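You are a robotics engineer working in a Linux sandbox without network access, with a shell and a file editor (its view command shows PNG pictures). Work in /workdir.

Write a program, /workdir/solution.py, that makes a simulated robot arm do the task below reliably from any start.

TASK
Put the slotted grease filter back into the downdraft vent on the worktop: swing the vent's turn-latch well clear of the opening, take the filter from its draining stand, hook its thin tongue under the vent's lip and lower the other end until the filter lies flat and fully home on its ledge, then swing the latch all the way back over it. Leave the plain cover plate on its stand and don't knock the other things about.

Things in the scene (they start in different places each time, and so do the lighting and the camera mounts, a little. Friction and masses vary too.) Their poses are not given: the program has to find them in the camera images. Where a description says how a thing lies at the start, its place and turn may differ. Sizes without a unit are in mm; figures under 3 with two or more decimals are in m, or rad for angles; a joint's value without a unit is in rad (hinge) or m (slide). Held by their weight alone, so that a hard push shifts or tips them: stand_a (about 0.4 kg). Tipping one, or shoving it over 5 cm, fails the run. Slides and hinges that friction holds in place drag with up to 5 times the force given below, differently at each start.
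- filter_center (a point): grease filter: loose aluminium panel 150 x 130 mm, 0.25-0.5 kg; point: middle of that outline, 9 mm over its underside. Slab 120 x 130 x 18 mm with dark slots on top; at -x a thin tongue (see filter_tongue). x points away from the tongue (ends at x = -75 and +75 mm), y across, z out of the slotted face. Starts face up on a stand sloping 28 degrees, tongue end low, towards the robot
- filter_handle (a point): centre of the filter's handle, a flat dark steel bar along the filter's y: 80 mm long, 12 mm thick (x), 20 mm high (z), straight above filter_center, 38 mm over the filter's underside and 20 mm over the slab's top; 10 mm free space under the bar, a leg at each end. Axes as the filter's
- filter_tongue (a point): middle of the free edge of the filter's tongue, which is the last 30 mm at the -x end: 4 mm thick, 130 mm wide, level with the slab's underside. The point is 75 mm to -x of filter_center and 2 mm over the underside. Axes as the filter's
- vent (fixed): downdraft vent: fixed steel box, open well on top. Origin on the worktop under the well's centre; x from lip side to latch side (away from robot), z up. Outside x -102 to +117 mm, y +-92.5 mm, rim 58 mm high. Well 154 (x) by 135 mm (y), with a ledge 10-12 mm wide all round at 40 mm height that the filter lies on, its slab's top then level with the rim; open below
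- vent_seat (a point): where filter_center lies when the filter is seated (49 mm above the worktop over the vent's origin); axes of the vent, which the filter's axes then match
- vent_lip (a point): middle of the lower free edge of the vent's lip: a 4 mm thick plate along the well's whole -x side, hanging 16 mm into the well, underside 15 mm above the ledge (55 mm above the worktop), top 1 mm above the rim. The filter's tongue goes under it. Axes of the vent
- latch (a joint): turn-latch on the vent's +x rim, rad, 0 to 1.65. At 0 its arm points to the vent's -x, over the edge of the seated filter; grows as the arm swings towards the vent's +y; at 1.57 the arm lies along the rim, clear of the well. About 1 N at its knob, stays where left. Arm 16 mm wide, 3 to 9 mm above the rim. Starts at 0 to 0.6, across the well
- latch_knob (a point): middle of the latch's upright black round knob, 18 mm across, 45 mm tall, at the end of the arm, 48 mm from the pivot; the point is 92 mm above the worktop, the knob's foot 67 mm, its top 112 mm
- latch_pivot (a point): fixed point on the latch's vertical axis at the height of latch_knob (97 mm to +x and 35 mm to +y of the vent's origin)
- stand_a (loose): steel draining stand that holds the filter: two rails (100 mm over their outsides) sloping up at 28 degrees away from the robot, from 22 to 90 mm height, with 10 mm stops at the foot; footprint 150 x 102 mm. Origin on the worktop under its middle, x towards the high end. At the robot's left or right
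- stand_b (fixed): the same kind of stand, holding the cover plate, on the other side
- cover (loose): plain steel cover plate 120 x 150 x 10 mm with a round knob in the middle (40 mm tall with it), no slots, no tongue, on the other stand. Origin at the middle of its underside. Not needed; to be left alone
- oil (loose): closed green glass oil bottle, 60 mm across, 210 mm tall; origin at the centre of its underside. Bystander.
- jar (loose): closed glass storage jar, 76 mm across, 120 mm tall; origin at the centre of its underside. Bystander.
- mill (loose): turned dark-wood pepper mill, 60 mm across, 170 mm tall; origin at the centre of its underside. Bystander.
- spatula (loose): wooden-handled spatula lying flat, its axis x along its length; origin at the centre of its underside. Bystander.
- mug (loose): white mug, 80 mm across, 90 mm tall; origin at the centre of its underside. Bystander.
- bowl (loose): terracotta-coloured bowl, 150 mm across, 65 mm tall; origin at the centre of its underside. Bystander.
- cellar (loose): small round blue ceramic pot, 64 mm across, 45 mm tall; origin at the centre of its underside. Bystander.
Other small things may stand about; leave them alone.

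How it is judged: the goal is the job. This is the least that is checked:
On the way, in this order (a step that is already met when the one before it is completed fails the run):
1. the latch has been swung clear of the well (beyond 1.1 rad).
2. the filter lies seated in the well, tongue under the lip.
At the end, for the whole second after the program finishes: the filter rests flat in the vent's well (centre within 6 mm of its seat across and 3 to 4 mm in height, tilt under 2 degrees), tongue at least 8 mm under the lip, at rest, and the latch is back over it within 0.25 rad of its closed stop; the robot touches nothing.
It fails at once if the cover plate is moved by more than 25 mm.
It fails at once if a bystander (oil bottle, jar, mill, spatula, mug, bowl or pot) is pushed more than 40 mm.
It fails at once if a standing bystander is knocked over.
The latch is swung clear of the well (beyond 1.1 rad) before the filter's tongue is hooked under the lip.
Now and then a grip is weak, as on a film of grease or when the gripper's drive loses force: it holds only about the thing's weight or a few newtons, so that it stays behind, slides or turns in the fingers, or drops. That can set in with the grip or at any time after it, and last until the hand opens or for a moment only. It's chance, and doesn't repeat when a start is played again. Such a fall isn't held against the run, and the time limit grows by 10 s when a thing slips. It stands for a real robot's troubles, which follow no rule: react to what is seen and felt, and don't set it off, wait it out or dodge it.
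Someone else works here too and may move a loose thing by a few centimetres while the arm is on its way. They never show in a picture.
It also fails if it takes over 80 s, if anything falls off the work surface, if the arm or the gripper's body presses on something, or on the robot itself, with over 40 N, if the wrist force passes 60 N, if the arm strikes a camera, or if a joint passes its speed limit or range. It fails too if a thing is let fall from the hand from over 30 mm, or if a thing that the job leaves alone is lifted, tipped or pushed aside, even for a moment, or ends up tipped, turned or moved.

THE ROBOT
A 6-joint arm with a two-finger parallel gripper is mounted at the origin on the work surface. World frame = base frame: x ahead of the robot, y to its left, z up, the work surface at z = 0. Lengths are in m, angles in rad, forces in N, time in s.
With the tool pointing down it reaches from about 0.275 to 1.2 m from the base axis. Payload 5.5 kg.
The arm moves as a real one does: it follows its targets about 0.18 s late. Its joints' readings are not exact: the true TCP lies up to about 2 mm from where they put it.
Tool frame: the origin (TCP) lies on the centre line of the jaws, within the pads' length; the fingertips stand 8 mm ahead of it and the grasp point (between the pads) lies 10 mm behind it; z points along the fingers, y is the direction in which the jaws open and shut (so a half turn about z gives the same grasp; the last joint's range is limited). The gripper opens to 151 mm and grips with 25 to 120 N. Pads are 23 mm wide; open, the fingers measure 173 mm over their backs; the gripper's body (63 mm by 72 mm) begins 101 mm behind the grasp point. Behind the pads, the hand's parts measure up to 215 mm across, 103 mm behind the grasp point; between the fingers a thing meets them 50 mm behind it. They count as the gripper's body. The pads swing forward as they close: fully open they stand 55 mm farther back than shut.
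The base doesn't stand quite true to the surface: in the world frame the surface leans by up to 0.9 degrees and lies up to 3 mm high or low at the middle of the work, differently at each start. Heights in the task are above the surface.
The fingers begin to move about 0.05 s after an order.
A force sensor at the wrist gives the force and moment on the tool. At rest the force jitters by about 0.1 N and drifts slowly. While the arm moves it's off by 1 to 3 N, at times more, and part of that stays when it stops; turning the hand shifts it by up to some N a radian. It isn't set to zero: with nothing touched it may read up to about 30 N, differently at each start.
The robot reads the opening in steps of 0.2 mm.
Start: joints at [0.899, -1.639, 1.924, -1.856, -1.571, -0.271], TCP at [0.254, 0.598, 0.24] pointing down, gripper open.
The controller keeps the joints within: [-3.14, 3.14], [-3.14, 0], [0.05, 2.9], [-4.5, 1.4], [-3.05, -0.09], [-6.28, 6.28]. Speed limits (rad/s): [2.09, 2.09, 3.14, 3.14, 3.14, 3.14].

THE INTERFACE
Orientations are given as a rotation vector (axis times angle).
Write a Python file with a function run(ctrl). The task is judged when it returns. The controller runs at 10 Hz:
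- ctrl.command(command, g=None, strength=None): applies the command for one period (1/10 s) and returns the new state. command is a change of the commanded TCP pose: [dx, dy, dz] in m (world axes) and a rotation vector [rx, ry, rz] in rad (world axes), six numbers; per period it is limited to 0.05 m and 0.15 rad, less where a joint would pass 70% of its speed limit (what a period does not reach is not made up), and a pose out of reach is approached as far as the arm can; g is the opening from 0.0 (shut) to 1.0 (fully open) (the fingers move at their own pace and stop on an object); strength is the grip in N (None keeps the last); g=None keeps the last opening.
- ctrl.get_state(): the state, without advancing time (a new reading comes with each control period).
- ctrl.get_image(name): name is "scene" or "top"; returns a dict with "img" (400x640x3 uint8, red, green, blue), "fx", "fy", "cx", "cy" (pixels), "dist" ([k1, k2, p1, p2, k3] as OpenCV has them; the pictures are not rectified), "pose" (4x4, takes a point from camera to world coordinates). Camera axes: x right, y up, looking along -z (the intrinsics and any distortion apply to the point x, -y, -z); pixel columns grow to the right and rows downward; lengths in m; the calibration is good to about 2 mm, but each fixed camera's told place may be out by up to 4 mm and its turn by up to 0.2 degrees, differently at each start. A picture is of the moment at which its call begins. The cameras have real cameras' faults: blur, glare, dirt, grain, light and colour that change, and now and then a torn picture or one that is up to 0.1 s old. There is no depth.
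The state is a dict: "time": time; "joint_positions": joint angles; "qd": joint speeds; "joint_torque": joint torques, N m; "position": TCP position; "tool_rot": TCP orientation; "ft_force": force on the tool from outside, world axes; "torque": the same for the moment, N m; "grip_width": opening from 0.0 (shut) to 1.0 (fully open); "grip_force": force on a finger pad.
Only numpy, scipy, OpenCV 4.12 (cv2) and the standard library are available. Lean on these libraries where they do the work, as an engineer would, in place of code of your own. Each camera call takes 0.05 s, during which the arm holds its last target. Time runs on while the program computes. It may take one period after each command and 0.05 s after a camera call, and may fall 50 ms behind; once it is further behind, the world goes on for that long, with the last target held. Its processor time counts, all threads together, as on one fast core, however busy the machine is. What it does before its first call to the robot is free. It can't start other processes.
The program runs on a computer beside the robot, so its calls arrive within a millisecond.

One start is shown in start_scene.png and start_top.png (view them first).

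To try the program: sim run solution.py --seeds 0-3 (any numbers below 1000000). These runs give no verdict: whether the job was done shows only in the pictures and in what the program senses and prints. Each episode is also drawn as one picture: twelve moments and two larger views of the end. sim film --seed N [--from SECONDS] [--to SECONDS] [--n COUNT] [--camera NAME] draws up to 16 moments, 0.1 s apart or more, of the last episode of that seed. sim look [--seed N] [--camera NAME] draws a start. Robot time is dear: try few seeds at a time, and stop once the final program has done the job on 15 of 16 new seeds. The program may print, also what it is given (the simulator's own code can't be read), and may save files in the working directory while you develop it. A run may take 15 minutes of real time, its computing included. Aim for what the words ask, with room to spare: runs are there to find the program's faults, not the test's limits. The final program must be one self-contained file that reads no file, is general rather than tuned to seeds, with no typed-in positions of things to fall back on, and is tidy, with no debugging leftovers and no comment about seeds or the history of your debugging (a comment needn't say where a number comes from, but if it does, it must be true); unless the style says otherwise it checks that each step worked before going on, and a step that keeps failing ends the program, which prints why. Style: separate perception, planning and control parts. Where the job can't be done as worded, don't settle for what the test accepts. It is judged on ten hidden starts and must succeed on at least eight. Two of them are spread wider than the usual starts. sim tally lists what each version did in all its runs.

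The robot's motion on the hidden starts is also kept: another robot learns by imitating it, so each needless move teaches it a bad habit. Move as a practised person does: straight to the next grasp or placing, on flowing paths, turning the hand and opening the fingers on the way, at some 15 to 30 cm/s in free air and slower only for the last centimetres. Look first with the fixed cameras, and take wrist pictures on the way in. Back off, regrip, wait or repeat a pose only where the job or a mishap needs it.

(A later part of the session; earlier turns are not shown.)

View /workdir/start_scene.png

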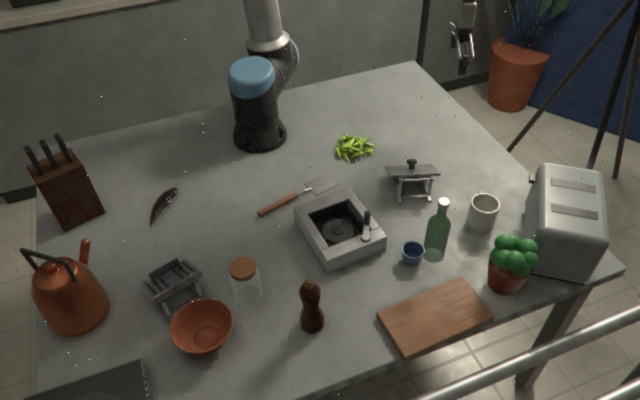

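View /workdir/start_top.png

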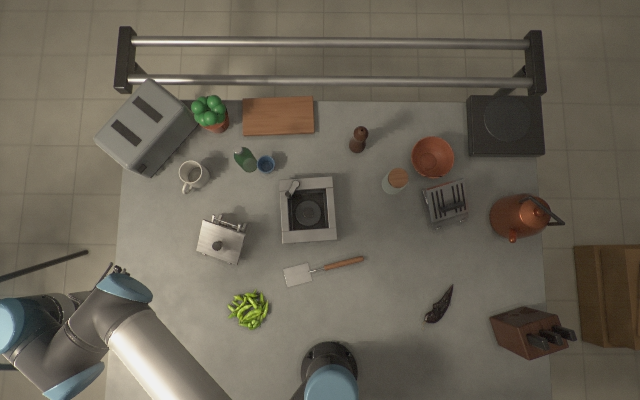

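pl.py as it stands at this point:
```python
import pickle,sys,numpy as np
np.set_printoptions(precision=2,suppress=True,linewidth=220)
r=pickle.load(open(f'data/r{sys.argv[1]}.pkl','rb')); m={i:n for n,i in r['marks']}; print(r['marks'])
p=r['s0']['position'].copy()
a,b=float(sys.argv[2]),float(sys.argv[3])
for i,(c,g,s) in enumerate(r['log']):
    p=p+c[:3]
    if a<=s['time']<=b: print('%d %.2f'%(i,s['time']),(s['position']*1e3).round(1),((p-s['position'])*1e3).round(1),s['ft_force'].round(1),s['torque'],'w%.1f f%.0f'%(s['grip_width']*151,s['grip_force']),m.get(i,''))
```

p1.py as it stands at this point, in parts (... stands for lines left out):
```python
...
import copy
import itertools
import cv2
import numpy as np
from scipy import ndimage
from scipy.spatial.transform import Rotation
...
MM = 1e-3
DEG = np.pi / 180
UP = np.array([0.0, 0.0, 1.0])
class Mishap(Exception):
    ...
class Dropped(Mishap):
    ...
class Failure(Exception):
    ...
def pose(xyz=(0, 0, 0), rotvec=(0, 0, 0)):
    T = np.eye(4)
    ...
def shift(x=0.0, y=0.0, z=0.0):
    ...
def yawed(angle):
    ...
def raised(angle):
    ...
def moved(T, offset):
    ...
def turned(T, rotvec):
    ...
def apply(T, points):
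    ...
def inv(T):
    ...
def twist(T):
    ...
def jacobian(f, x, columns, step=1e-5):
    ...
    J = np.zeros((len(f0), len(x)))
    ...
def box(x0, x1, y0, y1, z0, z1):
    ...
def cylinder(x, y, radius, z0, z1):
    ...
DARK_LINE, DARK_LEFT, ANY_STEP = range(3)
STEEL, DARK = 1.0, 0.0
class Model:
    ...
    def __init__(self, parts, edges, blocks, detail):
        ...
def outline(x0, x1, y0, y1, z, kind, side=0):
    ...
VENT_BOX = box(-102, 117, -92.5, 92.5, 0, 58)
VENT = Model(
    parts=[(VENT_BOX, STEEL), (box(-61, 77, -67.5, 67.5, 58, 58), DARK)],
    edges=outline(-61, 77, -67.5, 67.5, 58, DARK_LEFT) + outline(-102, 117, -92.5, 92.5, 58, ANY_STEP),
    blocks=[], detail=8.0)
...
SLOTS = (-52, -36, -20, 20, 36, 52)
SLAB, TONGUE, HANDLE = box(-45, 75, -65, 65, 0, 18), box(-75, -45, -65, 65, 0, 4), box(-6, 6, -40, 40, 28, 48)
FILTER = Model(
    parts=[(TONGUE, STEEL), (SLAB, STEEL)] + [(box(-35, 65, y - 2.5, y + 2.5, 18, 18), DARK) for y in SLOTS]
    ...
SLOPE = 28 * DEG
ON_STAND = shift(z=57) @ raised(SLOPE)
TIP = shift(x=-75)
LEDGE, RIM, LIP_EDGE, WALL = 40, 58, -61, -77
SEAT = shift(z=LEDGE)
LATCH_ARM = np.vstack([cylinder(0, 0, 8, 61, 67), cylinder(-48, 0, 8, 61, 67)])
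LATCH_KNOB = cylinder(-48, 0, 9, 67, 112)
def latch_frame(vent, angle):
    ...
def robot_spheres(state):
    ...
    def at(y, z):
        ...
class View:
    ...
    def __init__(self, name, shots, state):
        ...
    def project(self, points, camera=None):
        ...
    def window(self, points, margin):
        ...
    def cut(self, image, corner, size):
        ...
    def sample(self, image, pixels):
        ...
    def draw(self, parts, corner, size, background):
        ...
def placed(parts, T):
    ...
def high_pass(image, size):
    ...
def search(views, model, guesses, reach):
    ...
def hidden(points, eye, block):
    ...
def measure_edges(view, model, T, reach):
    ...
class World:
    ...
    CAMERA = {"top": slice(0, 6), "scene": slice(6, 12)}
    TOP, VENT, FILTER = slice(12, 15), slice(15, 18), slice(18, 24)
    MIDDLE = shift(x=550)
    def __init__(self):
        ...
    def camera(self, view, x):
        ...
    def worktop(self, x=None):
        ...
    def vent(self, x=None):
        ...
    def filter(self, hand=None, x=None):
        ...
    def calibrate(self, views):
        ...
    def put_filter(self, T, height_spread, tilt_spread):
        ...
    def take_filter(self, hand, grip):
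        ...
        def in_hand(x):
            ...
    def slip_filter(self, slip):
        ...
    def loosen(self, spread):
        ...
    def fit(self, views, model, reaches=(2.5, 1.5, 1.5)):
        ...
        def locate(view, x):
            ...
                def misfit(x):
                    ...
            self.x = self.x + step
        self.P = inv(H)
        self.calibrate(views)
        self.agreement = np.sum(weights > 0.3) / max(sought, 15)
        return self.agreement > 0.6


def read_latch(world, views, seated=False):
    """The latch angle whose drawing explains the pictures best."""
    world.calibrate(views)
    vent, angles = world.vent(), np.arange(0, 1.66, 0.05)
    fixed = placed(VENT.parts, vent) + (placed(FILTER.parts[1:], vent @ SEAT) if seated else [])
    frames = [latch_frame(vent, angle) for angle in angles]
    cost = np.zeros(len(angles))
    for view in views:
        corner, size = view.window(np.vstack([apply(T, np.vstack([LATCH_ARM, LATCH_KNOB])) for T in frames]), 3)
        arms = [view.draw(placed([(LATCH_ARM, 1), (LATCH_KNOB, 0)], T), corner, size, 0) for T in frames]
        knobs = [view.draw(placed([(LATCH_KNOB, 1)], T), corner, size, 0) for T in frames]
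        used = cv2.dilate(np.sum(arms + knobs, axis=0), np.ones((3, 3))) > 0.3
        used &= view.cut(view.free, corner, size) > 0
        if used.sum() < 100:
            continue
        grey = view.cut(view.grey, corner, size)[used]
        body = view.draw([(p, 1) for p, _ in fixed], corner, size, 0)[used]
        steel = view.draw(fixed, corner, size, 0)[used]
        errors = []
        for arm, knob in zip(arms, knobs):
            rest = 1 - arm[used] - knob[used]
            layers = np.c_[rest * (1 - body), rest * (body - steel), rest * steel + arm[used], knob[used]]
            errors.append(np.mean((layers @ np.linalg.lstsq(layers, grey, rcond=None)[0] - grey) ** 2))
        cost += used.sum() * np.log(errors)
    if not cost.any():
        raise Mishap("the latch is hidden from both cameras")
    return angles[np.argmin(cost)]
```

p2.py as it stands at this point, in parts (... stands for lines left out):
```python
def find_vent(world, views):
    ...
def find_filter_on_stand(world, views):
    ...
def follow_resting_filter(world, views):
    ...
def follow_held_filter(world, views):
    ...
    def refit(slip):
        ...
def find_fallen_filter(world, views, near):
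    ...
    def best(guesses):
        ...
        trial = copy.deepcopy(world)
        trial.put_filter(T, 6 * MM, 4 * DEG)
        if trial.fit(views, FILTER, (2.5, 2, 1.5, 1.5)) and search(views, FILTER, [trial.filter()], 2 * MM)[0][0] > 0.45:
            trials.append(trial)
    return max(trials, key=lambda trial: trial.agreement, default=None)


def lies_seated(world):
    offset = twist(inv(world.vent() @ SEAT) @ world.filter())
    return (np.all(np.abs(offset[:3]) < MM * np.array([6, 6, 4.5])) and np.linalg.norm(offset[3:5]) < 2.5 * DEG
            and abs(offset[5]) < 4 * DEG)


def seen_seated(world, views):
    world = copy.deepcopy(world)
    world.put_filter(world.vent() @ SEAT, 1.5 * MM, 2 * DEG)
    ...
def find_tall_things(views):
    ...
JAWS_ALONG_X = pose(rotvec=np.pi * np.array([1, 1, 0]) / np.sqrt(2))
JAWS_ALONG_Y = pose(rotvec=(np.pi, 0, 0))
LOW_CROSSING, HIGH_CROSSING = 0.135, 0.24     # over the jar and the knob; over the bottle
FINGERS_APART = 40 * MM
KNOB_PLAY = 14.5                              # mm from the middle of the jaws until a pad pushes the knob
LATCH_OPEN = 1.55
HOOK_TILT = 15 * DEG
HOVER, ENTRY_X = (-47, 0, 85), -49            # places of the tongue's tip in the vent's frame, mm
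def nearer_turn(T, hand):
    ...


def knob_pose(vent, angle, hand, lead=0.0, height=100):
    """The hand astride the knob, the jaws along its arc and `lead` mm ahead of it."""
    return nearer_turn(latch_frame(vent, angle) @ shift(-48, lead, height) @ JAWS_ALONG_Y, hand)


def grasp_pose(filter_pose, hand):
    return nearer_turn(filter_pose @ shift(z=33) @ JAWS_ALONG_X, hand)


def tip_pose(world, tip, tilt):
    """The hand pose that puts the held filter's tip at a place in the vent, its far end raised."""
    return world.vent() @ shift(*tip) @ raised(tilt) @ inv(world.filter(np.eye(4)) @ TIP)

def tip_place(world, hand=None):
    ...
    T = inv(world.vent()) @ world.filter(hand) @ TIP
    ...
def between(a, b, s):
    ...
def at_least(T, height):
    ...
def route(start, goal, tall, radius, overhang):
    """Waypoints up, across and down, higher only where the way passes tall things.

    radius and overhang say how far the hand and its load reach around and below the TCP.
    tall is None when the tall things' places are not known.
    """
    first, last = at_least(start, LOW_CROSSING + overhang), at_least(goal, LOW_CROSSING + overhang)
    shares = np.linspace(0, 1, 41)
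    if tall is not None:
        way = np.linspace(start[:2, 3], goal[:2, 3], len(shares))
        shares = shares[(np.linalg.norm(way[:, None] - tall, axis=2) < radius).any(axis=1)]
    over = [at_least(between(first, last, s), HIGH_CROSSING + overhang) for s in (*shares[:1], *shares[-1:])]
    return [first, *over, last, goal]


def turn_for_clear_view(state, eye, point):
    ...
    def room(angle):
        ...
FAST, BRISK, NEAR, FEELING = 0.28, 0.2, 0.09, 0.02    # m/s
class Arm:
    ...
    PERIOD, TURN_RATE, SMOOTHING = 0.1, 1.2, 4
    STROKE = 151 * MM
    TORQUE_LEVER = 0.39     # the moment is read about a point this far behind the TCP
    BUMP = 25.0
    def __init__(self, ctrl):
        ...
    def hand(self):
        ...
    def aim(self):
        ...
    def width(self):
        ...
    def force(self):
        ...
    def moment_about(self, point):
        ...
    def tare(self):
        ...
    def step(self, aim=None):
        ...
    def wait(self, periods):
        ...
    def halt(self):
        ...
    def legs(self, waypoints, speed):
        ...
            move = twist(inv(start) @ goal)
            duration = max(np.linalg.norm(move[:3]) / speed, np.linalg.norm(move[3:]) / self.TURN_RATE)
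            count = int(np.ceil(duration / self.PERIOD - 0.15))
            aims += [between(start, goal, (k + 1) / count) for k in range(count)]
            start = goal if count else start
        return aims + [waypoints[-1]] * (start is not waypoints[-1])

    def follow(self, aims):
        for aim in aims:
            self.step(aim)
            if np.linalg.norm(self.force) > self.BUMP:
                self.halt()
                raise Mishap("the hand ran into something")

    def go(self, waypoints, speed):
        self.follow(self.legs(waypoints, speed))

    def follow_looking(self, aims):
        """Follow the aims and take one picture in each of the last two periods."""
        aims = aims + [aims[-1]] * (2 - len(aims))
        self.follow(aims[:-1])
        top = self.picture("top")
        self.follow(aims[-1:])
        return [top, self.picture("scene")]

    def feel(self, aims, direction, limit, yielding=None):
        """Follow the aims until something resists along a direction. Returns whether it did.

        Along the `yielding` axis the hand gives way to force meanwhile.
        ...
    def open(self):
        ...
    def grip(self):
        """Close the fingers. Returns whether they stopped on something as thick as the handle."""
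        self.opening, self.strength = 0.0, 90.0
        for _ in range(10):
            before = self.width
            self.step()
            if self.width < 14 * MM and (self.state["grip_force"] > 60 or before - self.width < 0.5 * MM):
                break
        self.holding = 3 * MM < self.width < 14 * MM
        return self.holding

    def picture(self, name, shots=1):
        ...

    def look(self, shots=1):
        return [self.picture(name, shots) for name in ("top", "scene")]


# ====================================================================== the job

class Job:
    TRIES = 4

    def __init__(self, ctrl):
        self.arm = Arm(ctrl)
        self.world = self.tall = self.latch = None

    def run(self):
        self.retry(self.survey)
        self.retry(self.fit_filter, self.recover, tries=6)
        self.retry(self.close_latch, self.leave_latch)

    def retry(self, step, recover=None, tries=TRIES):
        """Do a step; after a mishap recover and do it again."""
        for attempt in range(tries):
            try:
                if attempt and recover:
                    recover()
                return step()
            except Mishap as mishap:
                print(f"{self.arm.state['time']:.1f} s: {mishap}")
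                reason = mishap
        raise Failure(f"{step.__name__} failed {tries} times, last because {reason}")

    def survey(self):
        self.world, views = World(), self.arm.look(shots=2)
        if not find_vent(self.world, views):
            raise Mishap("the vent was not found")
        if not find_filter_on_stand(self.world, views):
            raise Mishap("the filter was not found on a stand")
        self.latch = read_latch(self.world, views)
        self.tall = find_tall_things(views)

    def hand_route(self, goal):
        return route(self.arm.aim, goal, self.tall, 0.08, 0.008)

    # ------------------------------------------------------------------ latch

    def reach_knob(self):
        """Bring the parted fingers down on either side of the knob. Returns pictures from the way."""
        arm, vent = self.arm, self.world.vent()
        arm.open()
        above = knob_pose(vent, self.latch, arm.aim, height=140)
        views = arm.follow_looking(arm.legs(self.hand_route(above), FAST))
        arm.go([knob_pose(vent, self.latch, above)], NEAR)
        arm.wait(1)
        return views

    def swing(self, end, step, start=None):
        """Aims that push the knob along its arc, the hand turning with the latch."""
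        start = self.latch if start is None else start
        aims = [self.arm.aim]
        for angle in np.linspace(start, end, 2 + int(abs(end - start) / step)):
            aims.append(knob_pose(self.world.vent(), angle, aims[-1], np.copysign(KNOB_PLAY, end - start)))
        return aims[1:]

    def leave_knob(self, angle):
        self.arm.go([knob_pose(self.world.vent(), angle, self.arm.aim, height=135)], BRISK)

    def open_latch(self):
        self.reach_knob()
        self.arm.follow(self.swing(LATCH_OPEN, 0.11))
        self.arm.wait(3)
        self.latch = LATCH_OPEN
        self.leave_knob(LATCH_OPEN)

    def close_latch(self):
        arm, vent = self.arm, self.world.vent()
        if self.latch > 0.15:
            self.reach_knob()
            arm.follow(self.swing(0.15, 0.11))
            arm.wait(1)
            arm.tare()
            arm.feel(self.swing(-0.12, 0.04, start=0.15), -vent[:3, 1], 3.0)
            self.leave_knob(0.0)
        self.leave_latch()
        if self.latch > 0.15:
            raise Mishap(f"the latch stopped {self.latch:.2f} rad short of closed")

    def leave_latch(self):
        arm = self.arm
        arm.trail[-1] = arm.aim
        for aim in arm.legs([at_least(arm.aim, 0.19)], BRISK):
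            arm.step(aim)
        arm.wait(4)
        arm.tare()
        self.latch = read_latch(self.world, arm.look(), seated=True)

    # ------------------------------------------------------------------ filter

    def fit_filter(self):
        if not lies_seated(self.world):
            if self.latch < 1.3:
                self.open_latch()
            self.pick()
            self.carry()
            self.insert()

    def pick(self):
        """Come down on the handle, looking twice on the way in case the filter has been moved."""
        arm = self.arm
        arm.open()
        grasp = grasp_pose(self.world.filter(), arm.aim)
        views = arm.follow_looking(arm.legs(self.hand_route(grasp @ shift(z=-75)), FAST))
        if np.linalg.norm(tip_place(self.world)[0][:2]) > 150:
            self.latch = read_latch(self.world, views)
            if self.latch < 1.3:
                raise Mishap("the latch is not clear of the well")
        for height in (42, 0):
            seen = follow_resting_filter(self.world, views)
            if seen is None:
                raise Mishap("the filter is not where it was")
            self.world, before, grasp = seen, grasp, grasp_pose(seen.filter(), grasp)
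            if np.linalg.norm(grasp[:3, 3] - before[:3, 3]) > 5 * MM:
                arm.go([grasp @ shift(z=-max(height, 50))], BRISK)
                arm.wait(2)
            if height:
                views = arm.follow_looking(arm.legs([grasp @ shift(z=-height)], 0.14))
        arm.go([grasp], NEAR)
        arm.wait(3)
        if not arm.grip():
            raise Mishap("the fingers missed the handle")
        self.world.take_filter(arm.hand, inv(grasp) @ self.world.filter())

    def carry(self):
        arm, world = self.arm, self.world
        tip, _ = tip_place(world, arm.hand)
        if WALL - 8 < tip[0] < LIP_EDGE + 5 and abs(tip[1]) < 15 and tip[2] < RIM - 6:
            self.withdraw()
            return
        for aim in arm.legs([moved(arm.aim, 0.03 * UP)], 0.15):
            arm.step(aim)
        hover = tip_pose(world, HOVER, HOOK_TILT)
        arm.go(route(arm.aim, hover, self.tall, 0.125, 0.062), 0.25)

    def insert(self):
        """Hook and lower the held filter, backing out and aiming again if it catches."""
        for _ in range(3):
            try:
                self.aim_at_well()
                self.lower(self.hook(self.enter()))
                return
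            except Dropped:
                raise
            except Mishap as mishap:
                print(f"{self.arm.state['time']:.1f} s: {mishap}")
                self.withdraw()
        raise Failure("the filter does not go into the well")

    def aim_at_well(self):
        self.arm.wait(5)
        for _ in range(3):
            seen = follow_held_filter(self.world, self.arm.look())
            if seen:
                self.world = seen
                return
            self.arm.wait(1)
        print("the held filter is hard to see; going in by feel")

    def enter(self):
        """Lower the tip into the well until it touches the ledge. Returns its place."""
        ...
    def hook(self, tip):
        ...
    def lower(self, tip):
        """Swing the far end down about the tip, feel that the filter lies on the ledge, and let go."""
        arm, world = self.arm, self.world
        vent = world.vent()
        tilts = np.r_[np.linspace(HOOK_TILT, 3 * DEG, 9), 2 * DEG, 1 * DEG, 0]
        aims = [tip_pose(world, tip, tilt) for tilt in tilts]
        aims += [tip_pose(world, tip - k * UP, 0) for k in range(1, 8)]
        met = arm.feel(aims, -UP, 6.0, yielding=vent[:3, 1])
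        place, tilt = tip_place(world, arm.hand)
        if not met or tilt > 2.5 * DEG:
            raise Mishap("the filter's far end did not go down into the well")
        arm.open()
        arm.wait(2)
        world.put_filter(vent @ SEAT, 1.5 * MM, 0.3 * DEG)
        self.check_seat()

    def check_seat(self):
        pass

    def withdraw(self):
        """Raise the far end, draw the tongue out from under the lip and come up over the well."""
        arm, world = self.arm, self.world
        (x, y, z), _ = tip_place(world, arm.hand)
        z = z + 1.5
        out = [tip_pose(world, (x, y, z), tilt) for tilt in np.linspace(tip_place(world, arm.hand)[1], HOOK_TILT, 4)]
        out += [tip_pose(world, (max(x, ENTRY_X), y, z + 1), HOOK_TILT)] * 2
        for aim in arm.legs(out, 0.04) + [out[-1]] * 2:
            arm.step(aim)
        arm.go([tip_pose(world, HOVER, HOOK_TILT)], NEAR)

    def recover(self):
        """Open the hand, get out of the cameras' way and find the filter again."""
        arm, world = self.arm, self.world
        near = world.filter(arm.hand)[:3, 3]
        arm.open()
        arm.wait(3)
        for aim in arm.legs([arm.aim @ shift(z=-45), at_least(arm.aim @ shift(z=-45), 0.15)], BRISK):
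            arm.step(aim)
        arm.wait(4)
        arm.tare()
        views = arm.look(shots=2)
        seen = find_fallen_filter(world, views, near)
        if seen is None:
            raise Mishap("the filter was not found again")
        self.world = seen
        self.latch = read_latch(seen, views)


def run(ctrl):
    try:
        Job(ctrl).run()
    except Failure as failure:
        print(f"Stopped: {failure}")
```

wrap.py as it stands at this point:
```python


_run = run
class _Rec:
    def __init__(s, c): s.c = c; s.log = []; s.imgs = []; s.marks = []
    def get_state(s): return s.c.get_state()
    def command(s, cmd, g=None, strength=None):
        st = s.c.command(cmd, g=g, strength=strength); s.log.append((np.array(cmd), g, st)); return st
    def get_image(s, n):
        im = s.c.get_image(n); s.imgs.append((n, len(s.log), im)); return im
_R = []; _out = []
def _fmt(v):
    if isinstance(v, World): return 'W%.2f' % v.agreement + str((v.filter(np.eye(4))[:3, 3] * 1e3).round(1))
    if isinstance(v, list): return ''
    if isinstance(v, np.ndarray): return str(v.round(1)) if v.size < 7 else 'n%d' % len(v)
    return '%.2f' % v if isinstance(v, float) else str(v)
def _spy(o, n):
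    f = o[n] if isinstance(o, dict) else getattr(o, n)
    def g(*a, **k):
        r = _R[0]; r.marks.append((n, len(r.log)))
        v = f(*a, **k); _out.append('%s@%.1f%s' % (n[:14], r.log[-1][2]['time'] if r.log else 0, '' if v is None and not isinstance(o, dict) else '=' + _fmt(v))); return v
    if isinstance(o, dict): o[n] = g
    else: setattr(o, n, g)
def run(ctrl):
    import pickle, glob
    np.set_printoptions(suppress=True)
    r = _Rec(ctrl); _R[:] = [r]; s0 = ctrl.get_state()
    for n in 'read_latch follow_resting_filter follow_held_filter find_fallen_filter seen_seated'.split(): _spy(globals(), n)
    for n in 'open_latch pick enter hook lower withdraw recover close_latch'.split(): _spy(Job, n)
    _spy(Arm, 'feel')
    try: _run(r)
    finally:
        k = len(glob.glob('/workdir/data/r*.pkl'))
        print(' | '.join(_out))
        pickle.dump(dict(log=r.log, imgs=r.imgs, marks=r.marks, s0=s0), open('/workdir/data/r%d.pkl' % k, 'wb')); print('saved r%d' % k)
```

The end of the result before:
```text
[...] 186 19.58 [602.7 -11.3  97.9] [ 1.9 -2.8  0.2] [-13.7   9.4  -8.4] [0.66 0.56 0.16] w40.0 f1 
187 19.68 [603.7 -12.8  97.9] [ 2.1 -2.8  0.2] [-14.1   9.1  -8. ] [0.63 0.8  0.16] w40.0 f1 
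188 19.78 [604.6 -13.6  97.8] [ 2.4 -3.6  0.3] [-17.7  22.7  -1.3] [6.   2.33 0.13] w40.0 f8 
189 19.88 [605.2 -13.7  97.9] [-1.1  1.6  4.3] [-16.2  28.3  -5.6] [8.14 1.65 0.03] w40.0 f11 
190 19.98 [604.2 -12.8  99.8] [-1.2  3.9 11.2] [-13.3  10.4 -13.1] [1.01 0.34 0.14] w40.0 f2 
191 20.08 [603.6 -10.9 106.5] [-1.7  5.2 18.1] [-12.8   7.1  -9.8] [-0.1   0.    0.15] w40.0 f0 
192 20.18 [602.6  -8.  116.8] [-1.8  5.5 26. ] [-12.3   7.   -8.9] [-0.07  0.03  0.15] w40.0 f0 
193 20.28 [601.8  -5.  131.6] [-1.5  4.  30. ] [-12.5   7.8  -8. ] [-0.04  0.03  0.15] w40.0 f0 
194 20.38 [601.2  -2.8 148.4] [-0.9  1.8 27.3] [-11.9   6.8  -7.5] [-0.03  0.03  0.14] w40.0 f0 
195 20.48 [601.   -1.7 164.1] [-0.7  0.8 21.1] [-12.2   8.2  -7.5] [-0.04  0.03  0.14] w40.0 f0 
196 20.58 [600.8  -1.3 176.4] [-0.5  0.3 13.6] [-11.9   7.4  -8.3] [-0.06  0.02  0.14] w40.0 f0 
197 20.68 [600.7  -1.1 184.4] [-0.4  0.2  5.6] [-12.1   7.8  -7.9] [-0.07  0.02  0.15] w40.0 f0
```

```bash
cd /workdir; python3 - <<'E'
s=open('p1.py').read()
s=s.replace("def read_latch(world, views, seated=False):","def read_latch(world, views):")
s=s.replace("(placed(FILTER.parts[1:], vent @ SEAT) if seated else [])","(placed(FILTER.parts[1:], world.filter()) if lies_seated(world) else [])")
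open('p1.py','w').write(s)
s=open('p2.py').read()
s=s.replace('''def lies_seated(world):
''','''def lies_seated(world):
    if world.held:
        return False
''')
s=s.replace('''        shares = shares[(np.linalg.norm(way[:, None] - tall, axis=2) < radius).any(axis=1)]
''','''        distance = np.linalg.norm(way[:, None] - tall, axis=2)
        passed = distance.min(axis=0) < np.minimum(distance[0], distance[-1]) - 5 * MM
        shares = shares[(distance[:, passed] < radius).any(axis=1)]
''')
s=s.replace("filter_pose @ shift(z=33) @ JAWS_ALONG_X","filter_pose @ shift(x=1.5, z=32) @ JAWS_ALONG_X")
s=s.replace('''def grasp_pose(filter_pose, hand):
''','''def grasp_pose(filter_pose, hand):
    """The pads on the handle, a little up the slope so that they do not ram the stand's stops."""
''')
s=s.replace('''        self.opening, self.strength = 0.0, 90.0
''','''        self.opening, self.strength = 0.0, 90.0
        self.trail = [self.aim @ shift(z=-2.5)] * self.SMOOTHING     # the pads swing forward as they close
''')
s=s.replace('''    def follow(self, aims):
        for aim in aims:
            self.step(aim)
            if np.linalg.norm(self.force) > self.BUMP:
                self.halt()
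                raise Mishap("the hand ran into something")

    def go(self, waypoints, speed):
        self.follow(self.legs(waypoints, speed))
''','''    def follow(self, aims):
        for aim in aims:
            self.step(aim)
            if np.linalg.norm(self.force) > self.BUMP:
                self.halt()
                raise Mishap("the hand ran into something")

    def go(self, waypoints, speed):
        self.follow(self.legs(waypoints, speed))

    def leave(self, waypoints, speed):
        """Move out of a contact: the force felt at first is no reason to stop."""
        aims = self.legs(waypoints, speed)
        for aim in aims[:4]:
            self.step(aim)
        self.follow(aims[4:])
''')
a=s.index("class Job:")
s=s[:a]+'''class Job:
    """Each step checks its outcome and raises Mishap if it went wrong."""

    def __init__(self, ctrl):
        self.arm = Arm(ctrl)
        self.world = self.tall = self.latch = None

    def run(self):
        self.retry(self.survey)
        self.retry(self.fit_filter, self.recover_filter, tries=6)
        self.retry(self.close_latch, self.inspect_latch)

    def report(self, text):
        print(f"{self.arm.state['time']:.1f} s: {text}")

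    def retry(self, step, recover=None, tries=4):
        for attempt in range(tries):
            try:
                if attempt and recover:
                    recover()
                return step()
            except Mishap as mishap:
                self.report(mishap)
                reason = str(mishap)
        raise Failure(f"{step.__name__} failed {tries} times, last because {reason}")

    def survey(self):
        self.world, views = World(), self.arm.look(shots=2)
        if not find_vent(self.world, views):
            raise Mishap("the vent was not found")
        if not find_filter_on_stand(self.world, views):
            raise Mishap("the filter was not found on a stand")
        self.latch = read_latch(self.world, views)
        self.tall = find_tall_things(views)

    def empty_way(self, goal):
        """Aims that take the empty hand to a goal."""
        return self.arm.legs(route(self.arm.aim, goal, self.tall, 0.08, 0.008), FAST)

    # ------------------------------------------------------------------ latch

    def knob(self, height=100):
        return knob_pose(self.world.vent(), self.latch, self.arm.aim, height=height)

    def straddle_knob(self):
        """Bring the parted fingers down on either side of the knob."""
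        self.arm.open()
        self.arm.follow(self.empty_way(self.knob(height=145)))
        self.arm.go([self.knob(height=125)], BRISK)
        self.arm.go([self.knob()], NEAR)

    def swing(self, end, step):
        """Aims that push the knob along its arc, the hand turning with the latch."""
        aims = [self.arm.aim]
        for angle in np.linspace(self.latch, end, 2 + int(abs(end - self.latch) / step)):
            aims.append(knob_pose(self.world.vent(), angle, aims[-1], np.copysign(KNOB_PLAY, end - self.latch)))
        return aims[1:]

    def open_latch(self):
        """The result is checked in the pictures taken on the way to the filter."""
        self.straddle_knob()
        self.arm.follow(self.swing(LATCH_OPEN, 0.11))
        self.arm.wait(3)
        self.latch = LATCH_OPEN
        self.arm.leave([self.knob(height=135)], BRISK)

    def close_latch(self):
        arm = self.arm
        if self.latch > 0.15:
            self.straddle_knob()
            arm.follow(self.swing(0.15, 0.11))
            arm.tare()
            self.latch = 0.15
            arm.feel(self.swing(-0.15, 0.03)[1:], -self.world.vent()[:3, 1], 6.0)
            self.latch = 0.0
            arm.leave([self.knob(height=130)], BRISK)
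            self.inspect_latch()
        if self.latch > 0.15:
            raise Mishap(f"the latch stands {self.latch:.2f} rad short of closed")

    def inspect_latch(self):
        arm = self.arm
        arm.leave([at_least(arm.aim, 0.18)], BRISK)
        arm.wait(4)
        arm.tare()
        self.latch = read_latch(self.world, arm.look())

    # ------------------------------------------------------------------ filter

    def fit_filter(self):
        if not lies_seated(self.world):
            if not self.arm.holding:
                if self.latch < 1.3:
                    self.open_latch()
                self.pick()
            self.carry()
            self.insert()
        self.check_seat()

    def pick(self):
        """Come down on the handle, looking twice on the way in case the filter has been moved."""
        arm = self.arm
        arm.open()
        grasp = grasp_pose(self.world.filter(), arm.aim)
        views = arm.follow_looking(self.empty_way(grasp @ shift(z=-75)))
        if np.linalg.norm((self.world.filter() - self.world.vent())[:2, 3]) > 0.16:
            self.latch = read_latch(self.world, views)
            if self.latch < 1.3:
                raise Mishap("the latch is not clear of the well")
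        grasp = self.aim_at_handle(views, grasp, 75)
        views = arm.follow_looking(arm.legs([grasp @ shift(z=-38)], 0.14))
        grasp = self.aim_at_handle(views, grasp, 45)
        arm.tare()
        arm.go([grasp], NEAR)
        arm.follow([grasp] * 4)
        if not arm.grip():
            raise Mishap("the fingers missed the handle")
        self.world.take_filter(arm.hand, inv(grasp) @ self.world.filter() @ shift(x=1.5))

    def aim_at_handle(self, views, grasp, distance):
        """The grasp after a new look; if the filter has moved, the hand first comes over its new place."""
        seen = follow_resting_filter(self.world, views)
        if seen is None:
            raise Mishap("the filter is not where it was")
        self.world, new = seen, grasp_pose(seen.filter(), grasp)
        if np.linalg.norm(new[:3, 3] - grasp[:3, 3]) > 5 * MM:
            self.arm.go([new @ shift(z=-distance)] , BRISK)
        return new

    def carry(self):
        arm, world = self.arm, self.world
        (x, y, z), _ = tip_place(world, arm.hand)
        if WALL - 8 < x < LIP_EDGE + 5 and abs(y) < 15 and z < RIM - 6:
            self.withdraw()
        else:
            arm.leave([moved(arm.aim, 0.045 * UP)], 0.16)
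            arm.go(route(arm.aim, tip_pose(world, HOVER, HOOK_TILT), self.tall, 0.125, 0.062), 0.25)

    def insert(self):
        """Hook and lower the held filter. If it catches, aim again once, then leave it for a new grip."""
        for last in (False, True):
            try:
                self.aim_at_well()
                self.lower(self.hook(self.enter()))
                return
            except Dropped:
                raise
            except Mishap as mishap:
                if last:
                    self.arm.open()
                    raise
                self.report(mishap)
                self.withdraw()

'''+s[s.index("    def aim_at_well"):s.index("    def check_seat")].replace("        self.check_seat()\n","").replace('''print("the held''','''self.report("the held''')+'''    def withdraw(self):
        """Raise the far end, draw the tongue out from under the lip and come up over the well."""
        arm, world = self.arm, self.world
        (x, y, z), _ = tip_place(world, arm.hand)
        arm.leave([tip_pose(world, (x + 0.5, y, z + 2), HOOK_TILT),
                   tip_pose(world, (max(x, ENTRY_X), y, z + 2), HOOK_TILT)], 0.04)
        arm.wait(1)
        arm.go([tip_pose(world, HOVER, HOOK_TILT)], NEAR)

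    def check_seat(self):
        """On the way to the knob, see that the filter lies seated and that the knob is where it was left."""
        arm = self.arm
        views = arm.follow_looking(self.empty_way(self.knob(height=145)))
        if not seen_seated(self.world, views) or abs(read_latch(self.world, views) - self.latch) > 0.15:
            self.inspect_latch()
            if not seen_seated(self.world, arm.look(shots=2)):
                raise Mishap("the filter is not seen lying in its seat")

    def recover_filter(self):
        """Back off; if the hand is empty, find the filter again, moving out of the cameras' way if need be."""
        arm, world = self.arm, self.world
        if arm.holding:
            self.tall = None
            return
        if world.held:
            world.put_filter(world.filter(arm.hand), 0.01, 5 * DEG)
        arm.open()
        arm.wait(2)
        clear = arm.aim @ shift(z=-45) if arm.aim[2, 3] < 0.16 else arm.aim
        arm.leave([clear, at_least(clear, 0.16)], BRISK)
        arm.wait(3)
        arm.tare()
        near, views = world.filter()[:3, 3] * [1, 1, 0], arm.look(shots=2)
        seen = find_fallen_filter(world, views, near)
        if seen is None:
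            high = at_least(arm.aim, 0.3)
            arm.go([high, yawed(turn_for_clear_view(arm.state, views[0].pose[:3, 3], near)) @ high], FAST)
            arm.wait(4)
            seen = find_fallen_filter(world, arm.look(shots=2), near)
        if seen is None:
            raise Mishap("the filter was not found again lying face up")
        self.world = seen


def run(ctrl):
    try:
        Job(ctrl).run()
    except Failure as failure:
        print(f"Stopped: {failure}")
'''
s=s.replace("shift(z=-distance)] ,","shift(z=-distance)],")
open('p2.py','w').write(s)
s=open('wrap.py').read().replace("withdraw recover close","withdraw recover_filter close"); open('wrap.py','w').write(s)
E
cat p1.py p2.py wrap.py > dev.py; for s in 0 3 6 9; do sim run dev.py --seeds $s | grep -v '^1 run'; done
```

```text
seed 0: ran (22.61 s, 0.21 s of it while the program computed)
  peaks (forces smoothed over 0.04 s; joint_speed as a share of its limit): {'wrist_N': 29.82, 'joint_speed': 0.37}
  printed:
    read_latch@0.0=0.10 | open_latch@5.7 | read_latch@7.3=1.45 | follow_resting@7.3=W0.93[615.5 251.6  60.6] | follow_resting@7.7=W0.86[616.2 251.   61. ] | pick@8.9 | follow_held_fi@11.8=W0.97[-0.2 -0.1 36.5] | feel@13.7=True | enter@13.7=[-55.7   0.1  39.4] | feel@14.9=True | hook@14.9=[-73.4   0.2  41.4] | feel@16.5=True | lower@16.7 | seen_seated@17.7=True | read_latch@17.7=1.60 | feel@20.3=True | read_latch@21.2=0.00 | close_latch@21.2
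    saved r3
seed 0 drawn, picture: /workdir/pics/film_27_0.png
seed 3: ran (23.09 s, 0.19 s of it while the program computed)
  peaks (forces smoothed over 0.04 s; joint_speed as a share of its limit): {'wrist_N': 26.32, 'joint_speed': 0.39}
  printed:
    read_latch@0.0=0.55 | open_latch@4.6 | read_latch@7.0=1.55 | follow_resting@7.0=W0.87[ 449.2 -413.3   52.7] | follow_resting@7.4=W0.88[ 449.1 -413.3   52.3] | pick@8.7 | follow_held_fi@12.2=W0.86[-0.9 -0.1 38.7] | feel@14.0=True | enter@14.0=[-55.4  -0.1  41.4] | feel@15.3=True | hook@15.3=[-74.7  -0.1  43.4] | feel@16.9=True | lower@17.1 | seen_seated@18.0=True | read_latch@18.0=1.60 | feel@20.8=True | read_latch@21.7=0.00 | close_latch@21.7
    saved r4
seed 3 drawn, picture: /workdir/pics/film_28_3.png
seed 6: ran (21.89 s, 0.19 s of it while the program computed)
  peaks (forces smoothed over 0.04 s; joint_speed as a share of its limit): {'wrist_N': 22.11, 'joint_speed': 0.4}
  printed:
    read_latch@0.0=0.50 | open_latch@4.4 | read_latch@6.3=1.55 | follow_resting@6.3=W0.96[ 578.8 -240.1   55.8] | follow_resting@6.7=W0.98[ 578.4 -239.9   55.8] | pick@8.0 | follow_held_fi@10.9=W0.92[ 0.5 -0.4 35.9] | feel@12.9=True | enter@12.9=[-56.    0.   37.3] | feel@14.2=True | hook@14.2=[-74.6   0.1  39.3] | feel@15.8=True | lower@16.0 | seen_seated@16.9=True | read_latch@16.9=1.55 | feel@19.6=True | read_latch@20.5=0.00 | close_latch@20.5
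    saved r5
seed 6 drawn, picture: /workdir/pics/film_29_6.png
seed 9: ran (22.47 s, 0.17 s of it while the program computed)
  peaks (forces smoothed over 0.04 s; joint_speed as a share of its limit): {'wrist_N': 18.93, 'joint_speed': 0.49}
  printed:
    read_latch@0.0=0.45 | open_latch@5.1 | read_latch@6.9=1.55 | follow_resting@6.9=W0.86[ 472.6 -234.5   58.9] | follow_resting@7.3=W0.90[ 472.8 -234.2   59. ] | pick@8.6 | follow_held_fi@11.2=W0.95[-1.8 -0.1 35.7] | feel@13.2=True | enter@13.2=[-55.8   0.   37.5] | feel@14.5=True | hook@14.5=[-74.5   0.1  39.5] | feel@16.1=True | lower@16.3 | seen_seated@17.2=True | read_latch@17.2=1.60 | feel@20.2=True | read_latch@21.1=0.00 | close_latch@21.1
    saved r6
seed 9 drawn, picture: /workdir/pics/film_30_9.png
```

View /workdir/pics/film_27_0.png

```bash
cd /workdir; cat p1.py p2.py > solution.py; cat > pk.py <<'E'
import pickle,sys,numpy as np
for k in sys.argv[1:]:
    r=pickle.load(open(f'data/r{k}.pkl','rb')); L=r['log']; f0=r['s0']['ft_force']
    F=np.array([np.linalg.norm(s['ft_force']-f0) for _,_,s in L]); 
    def ph(i): return [n for n,j in r['marks'] if j<=i and n in('open_latch','pick','enter','hook','lower','close_latch','recover_filter','withdraw')][-1]
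    pk=[(ph(i),round(L[i][2]['time'],1),round(F[i])) for i in range(1,len(F)-1) if F[i]>11 and F[i]>=F[i-1] and F[i]>F[i+1]]
    w=[(round(s['grip_width']*151,1),round(s['grip_force'])) for _,g,s in L if g==0]
    print(k,pk,'grip',sorted(set(w[3:])))
E
python3 pk.py 3 4 5 6; python3 pl.py 3 8.4 9.4;  python3 pl.py 3 3 5.8
```

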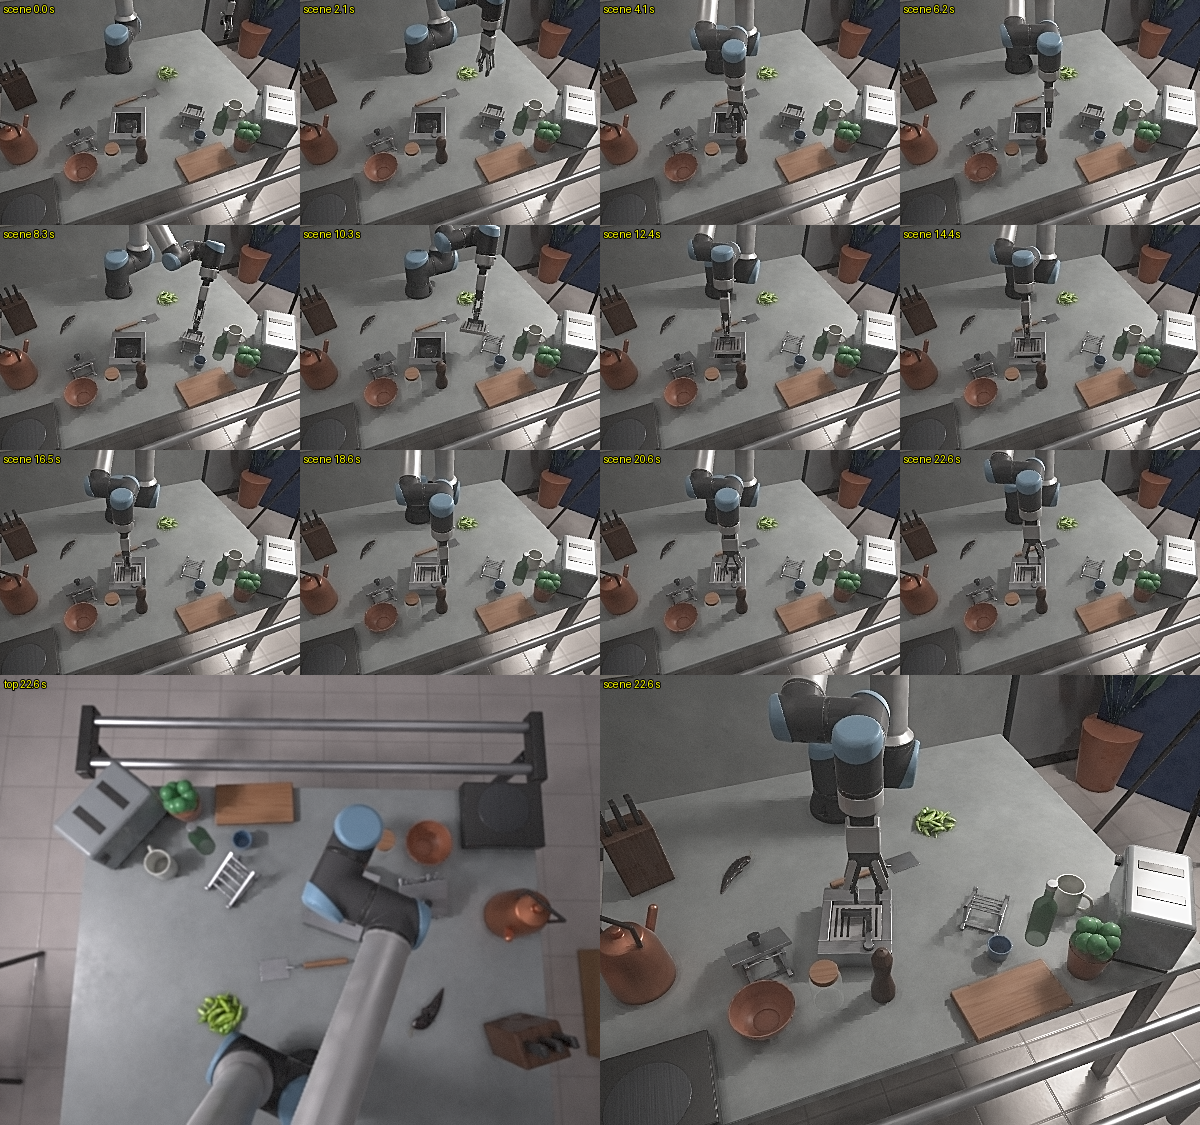

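```text
3 [('open_latch', 4.1, 13), ('open_latch', 4.4, 12), ('open_latch', 4.7, 12), ('close_latch', 20.4, 26)] grip [(5.7, 92), (5.7, 93), (5.7, 94), (5.7, 95), (6.0, 96), (6.0, 98)]
4 [('close_latch', 20.9, 28)] grip [(5.5, 84), (5.5, 85), (5.5, 86), (5.5, 87), (5.7, 84), (5.7, 91)]
5 [('hook', 13.0, 12), ('close_latch', 19.7, 21)] grip [(6.2, 93), (6.2, 94), (6.2, 95), (6.2, 96), (6.2, 98)]
6 [('hook', 13.3, 13), ('close_latch', 20.3, 20)] grip [(6.0, 93), (6.0, 94), (6.0, 95), (6.0, 97), (6.0, 98), (6.0, 100)]
[('read_latch', 0), ('open_latch', 0), ('pick', 53), ('read_latch', 68), ('follow_resting_filter', 68), ('follow_resting_filter', 71), ('follow_held_filter', 112), ('enter', 112), ('feel', 115), ('hook', 130), ('feel', 133), ('lower', 142), ('feel', 142), ('seen_seated', 169), ('read_latch', 169), ('close_latch', 169), ('feel', 187), ('read_latch', 204)]
77 8.41 [601.8 262.7  99.3] [ 3.3 -2.7 -7.5] [  8.4  14.2 -25. ] [1.49 1.05 0.14] w40.0 f0 
78 8.51 [603.6 261.2  94.9] [ 2.1 -1.7 -4.8] [  8.7  15.  -25.3] [1.49 1.03 0.14] w40.0 f0 
79 8.61 [604.8 260.2  92. ] [ 1.  -0.7 -1.9] [  8.6  13.9 -25.5] [1.48 1.04 0.14] w40.0 f0 
80 8.71 [605.3 259.7  90.9] [-0.5  0.5  1.4] [  8.7  14.  -25.2] [1.48 1.04 0.15] w33.5 f0 
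81 8.81 [605.1 259.9  91.4] [-0.3  0.2  0.9] [  8.6  14.3 -24.9] [1.49 1.05 0.15] w17.6 f0 
82 8.91 [605.5 260.2  92.6] [-0.6 -0.  -0.3] [ 10.   14.7 -23.9] [1.51 0.67 0.35] w5.7 f93 
83 9.01 [605.1 260.1  92.7] [-0.2  0.   3.4] [  9.5  14.  -27. ] [1.51 1.03 0.23] w5.7 f93 
84 9.11 [604.4 260.1  94.1] [0.4 0.1 9.4] [  8.   14.1 -30.3] [2.1  1.83 0.12] w5.7 f92 
85 9.21 [604.3 260.   99.1] [ 0.6  0.1 15.7] [  8.   13.7 -30.6] [2.1  1.8  0.14] w5.7 f92 
86 9.31 [604.3 260.1 107.8] [ 0.6  0.1 23.2] [  8.5  13.8 -30.7] [2.11 1.81 0.14] w5.7 f92 
[('read_latch', 0), ('open_latch', 0), ('pick', 53), ('read_latch', 68), ('follow_resting_filter', 68), ('follow_resting_filter', 71), ('follow_held_filter', 112), ('enter', 112), ('feel', 115), ('hook', 130), ('feel', 133), ('lower', 142), ('feel', 142), ('seen_seated', 169), ('read_latch', 169), ('close_latch', 169), ('feel', 187), ('read_latch', 204)]
25 3.01 [544.3  50.8 162. ] [ 21.2 -42.1  -6.1] [  2.7  11.9 -24.4] [ 0.55 -0.35 -0.09] w40.0 f0 
26 3.11 [557.   26.7 158.6] [ 21.3 -42.1  -6.1] [  4.9  14.2 -24.8] [ 0.55 -0.36 -0.08] w40.0 f0 
27 3.21 [569.7   2.6 155.2] [ 21.3 -42.1  -6.2] [  3.4  12.2 -24.7] [ 0.55 -0.33 -0.08] w40.0 f0 
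28 3.31 [582.1 -21.1 151.8] [ 18.4 -36.4  -5.4] [  5.   11.2 -25. ] [ 0.46 -0.39 -0.07] w40.0 f0 
29 3.41 [593.  -41.9 148.5] [ 13.8 -27.6  -8.8] [  3.4  11.3 -24. ] [ 0.39 -0.41 -0.06] w40.0 f0 
30 3.51 [601.2 -57.9 143.6] [  8.8 -17.6 -11.8] [  4.8  11.7 -25. ] [ 0.38 -0.41 -0.06] w40.0 f0 
31 3.61 [606.5 -68.2 136.9] [  3.5  -7.2 -14.3] [  4.1  11.5 -25.5] [ 0.36 -0.41 -0.05] w40.0 f0 
32 3.71 [608.9 -72.8 128.6] [  1.1  -2.4 -17.2] [  3.9  11.3 -24.4] [ 0.46 -0.35 -0.06] w40.0 f0 
33 3.81 [609.7 -74.2 119. ] [  1.7   2.3 -13.9] [  3.8  11.5 -25.4] [ 0.46 -0.3  -0.05] w40.0 f0 
34 3.91 [610.6 -73.  110.9] [ 3.1  5.3 -9.9] [  4.   12.1 -25.4] [ 0.51 -0.28 -0.06] w40.0 f0 
35 4.01 [612.4 -69.9 105.1] [ 4.8  7.3 -6.1] [  3.5  12.7 -25.1] [ 0.52 -0.28 -0.05] w40.0 f0 
36 4.11 [615.1 -65.7 101.5] [ 6.5  9.  -2.5] [ -1.2   7.1 -19.6] [-1.45  1.63 -0.09] w40.0 f3 
37 4.21 [618.6 -61.2 100. ] [ 7.2  7.5 -1. ] [ -1.6   8.5 -19.4] [-1.02  2.03 -0.1 ] w40.0 f3 
38 4.31 [622.6 -57.   99.4] [ 7.6  6.  -0.4] [ -2.1   9.6 -20.2] [-0.79  2.06 -0.12] w40.0 f3 
39 4.41 [626.8 -53.7  99.2] [ 8.1  4.8 -0.2] [ -2.8  11.2 -19.5] [-0.57  2.11 -0.14] w40.0 f3 
40 4.51 [631.3 -51.   99.1] [ 8.5  3.8 -0.1] [ -2.1  11.3 -20. ] [-0.33  2.17 -0.14] w40.0 f3 
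41 4.61 [635.9 -48.9  99. ] [ 8.8  2.8 -0. ] [ -2.3  12.6 -19.6] [-0.07  2.24 -0.16] w40.0 f3 
42 4.71 [640.8 -47.2  98.9] [9.2 1.8 0.1] [ -2.5  12.8 -19.4] [ 0.23  2.3  -0.17] w40.0 f3 
43 4.81 [645.7 -46.1  98.9] [9.3 0.9 0.1] [ -2.4  13.9 -20.2] [ 0.57  2.36 -0.18] w40.0 f3 
44 4.91 [650.8 -45.6  98.8] [ 9.4 -0.1  0.1] [ -1.3  15.5 -20.2] [ 0.96  2.39 -0.2 ] w40.0 f3 
45 5.01 [655.9 -45.4  98.7] [ 9.4 -1.2  0.1] [ -1.1  16.5 -20.6] [ 1.35  2.36 -0.21] w40.0 f3 
46 5.11 [660.9 -45.9  98.7] [ 9.3 -2.3  0.2] [ -2.1  18.  -21.6] [ 1.75  2.29 -0.23] w40.0 f3 
47 5.21 [665.9 -46.9  98.5] [ 9.1 -3.2  0.3] [ -0.4  18.6 -22. ] [ 2.14  2.15 -0.25] w40.0 f3 
48 5.31 [670.6 -48.3  98.5] [ 7.8 -3.5  0.3] [  0.7  19.6 -23. ] [ 2.45  1.92 -0.26] w40.0 f3 
49 5.41 [674.8 -49.9  98.4] [ 6.  -3.1  0.3] [  0.8  21.2 -22.9] [ 2.59  1.69 -0.27] w40.0 f3 
50 5.51 [677.9 -51.3  98.4] [ 4.  -2.4  0.3] [  1.8  20.2 -22.3] [ 2.6   1.47 -0.26] w40.0 f3 
51 5.61 [679.6 -52.2  98.5] [ 0.6 -1.   4.6] [  2.9  19.7 -27.8] [ 2.06  1.14 -0.23] w40.0 f3 
52 5.71 [679.3 -52.7 100.8] [-2.6  0.5 11.1] [  5.8  14.8 -27.2] [ 0.53  0.16 -0.16] w40.0 f1
```

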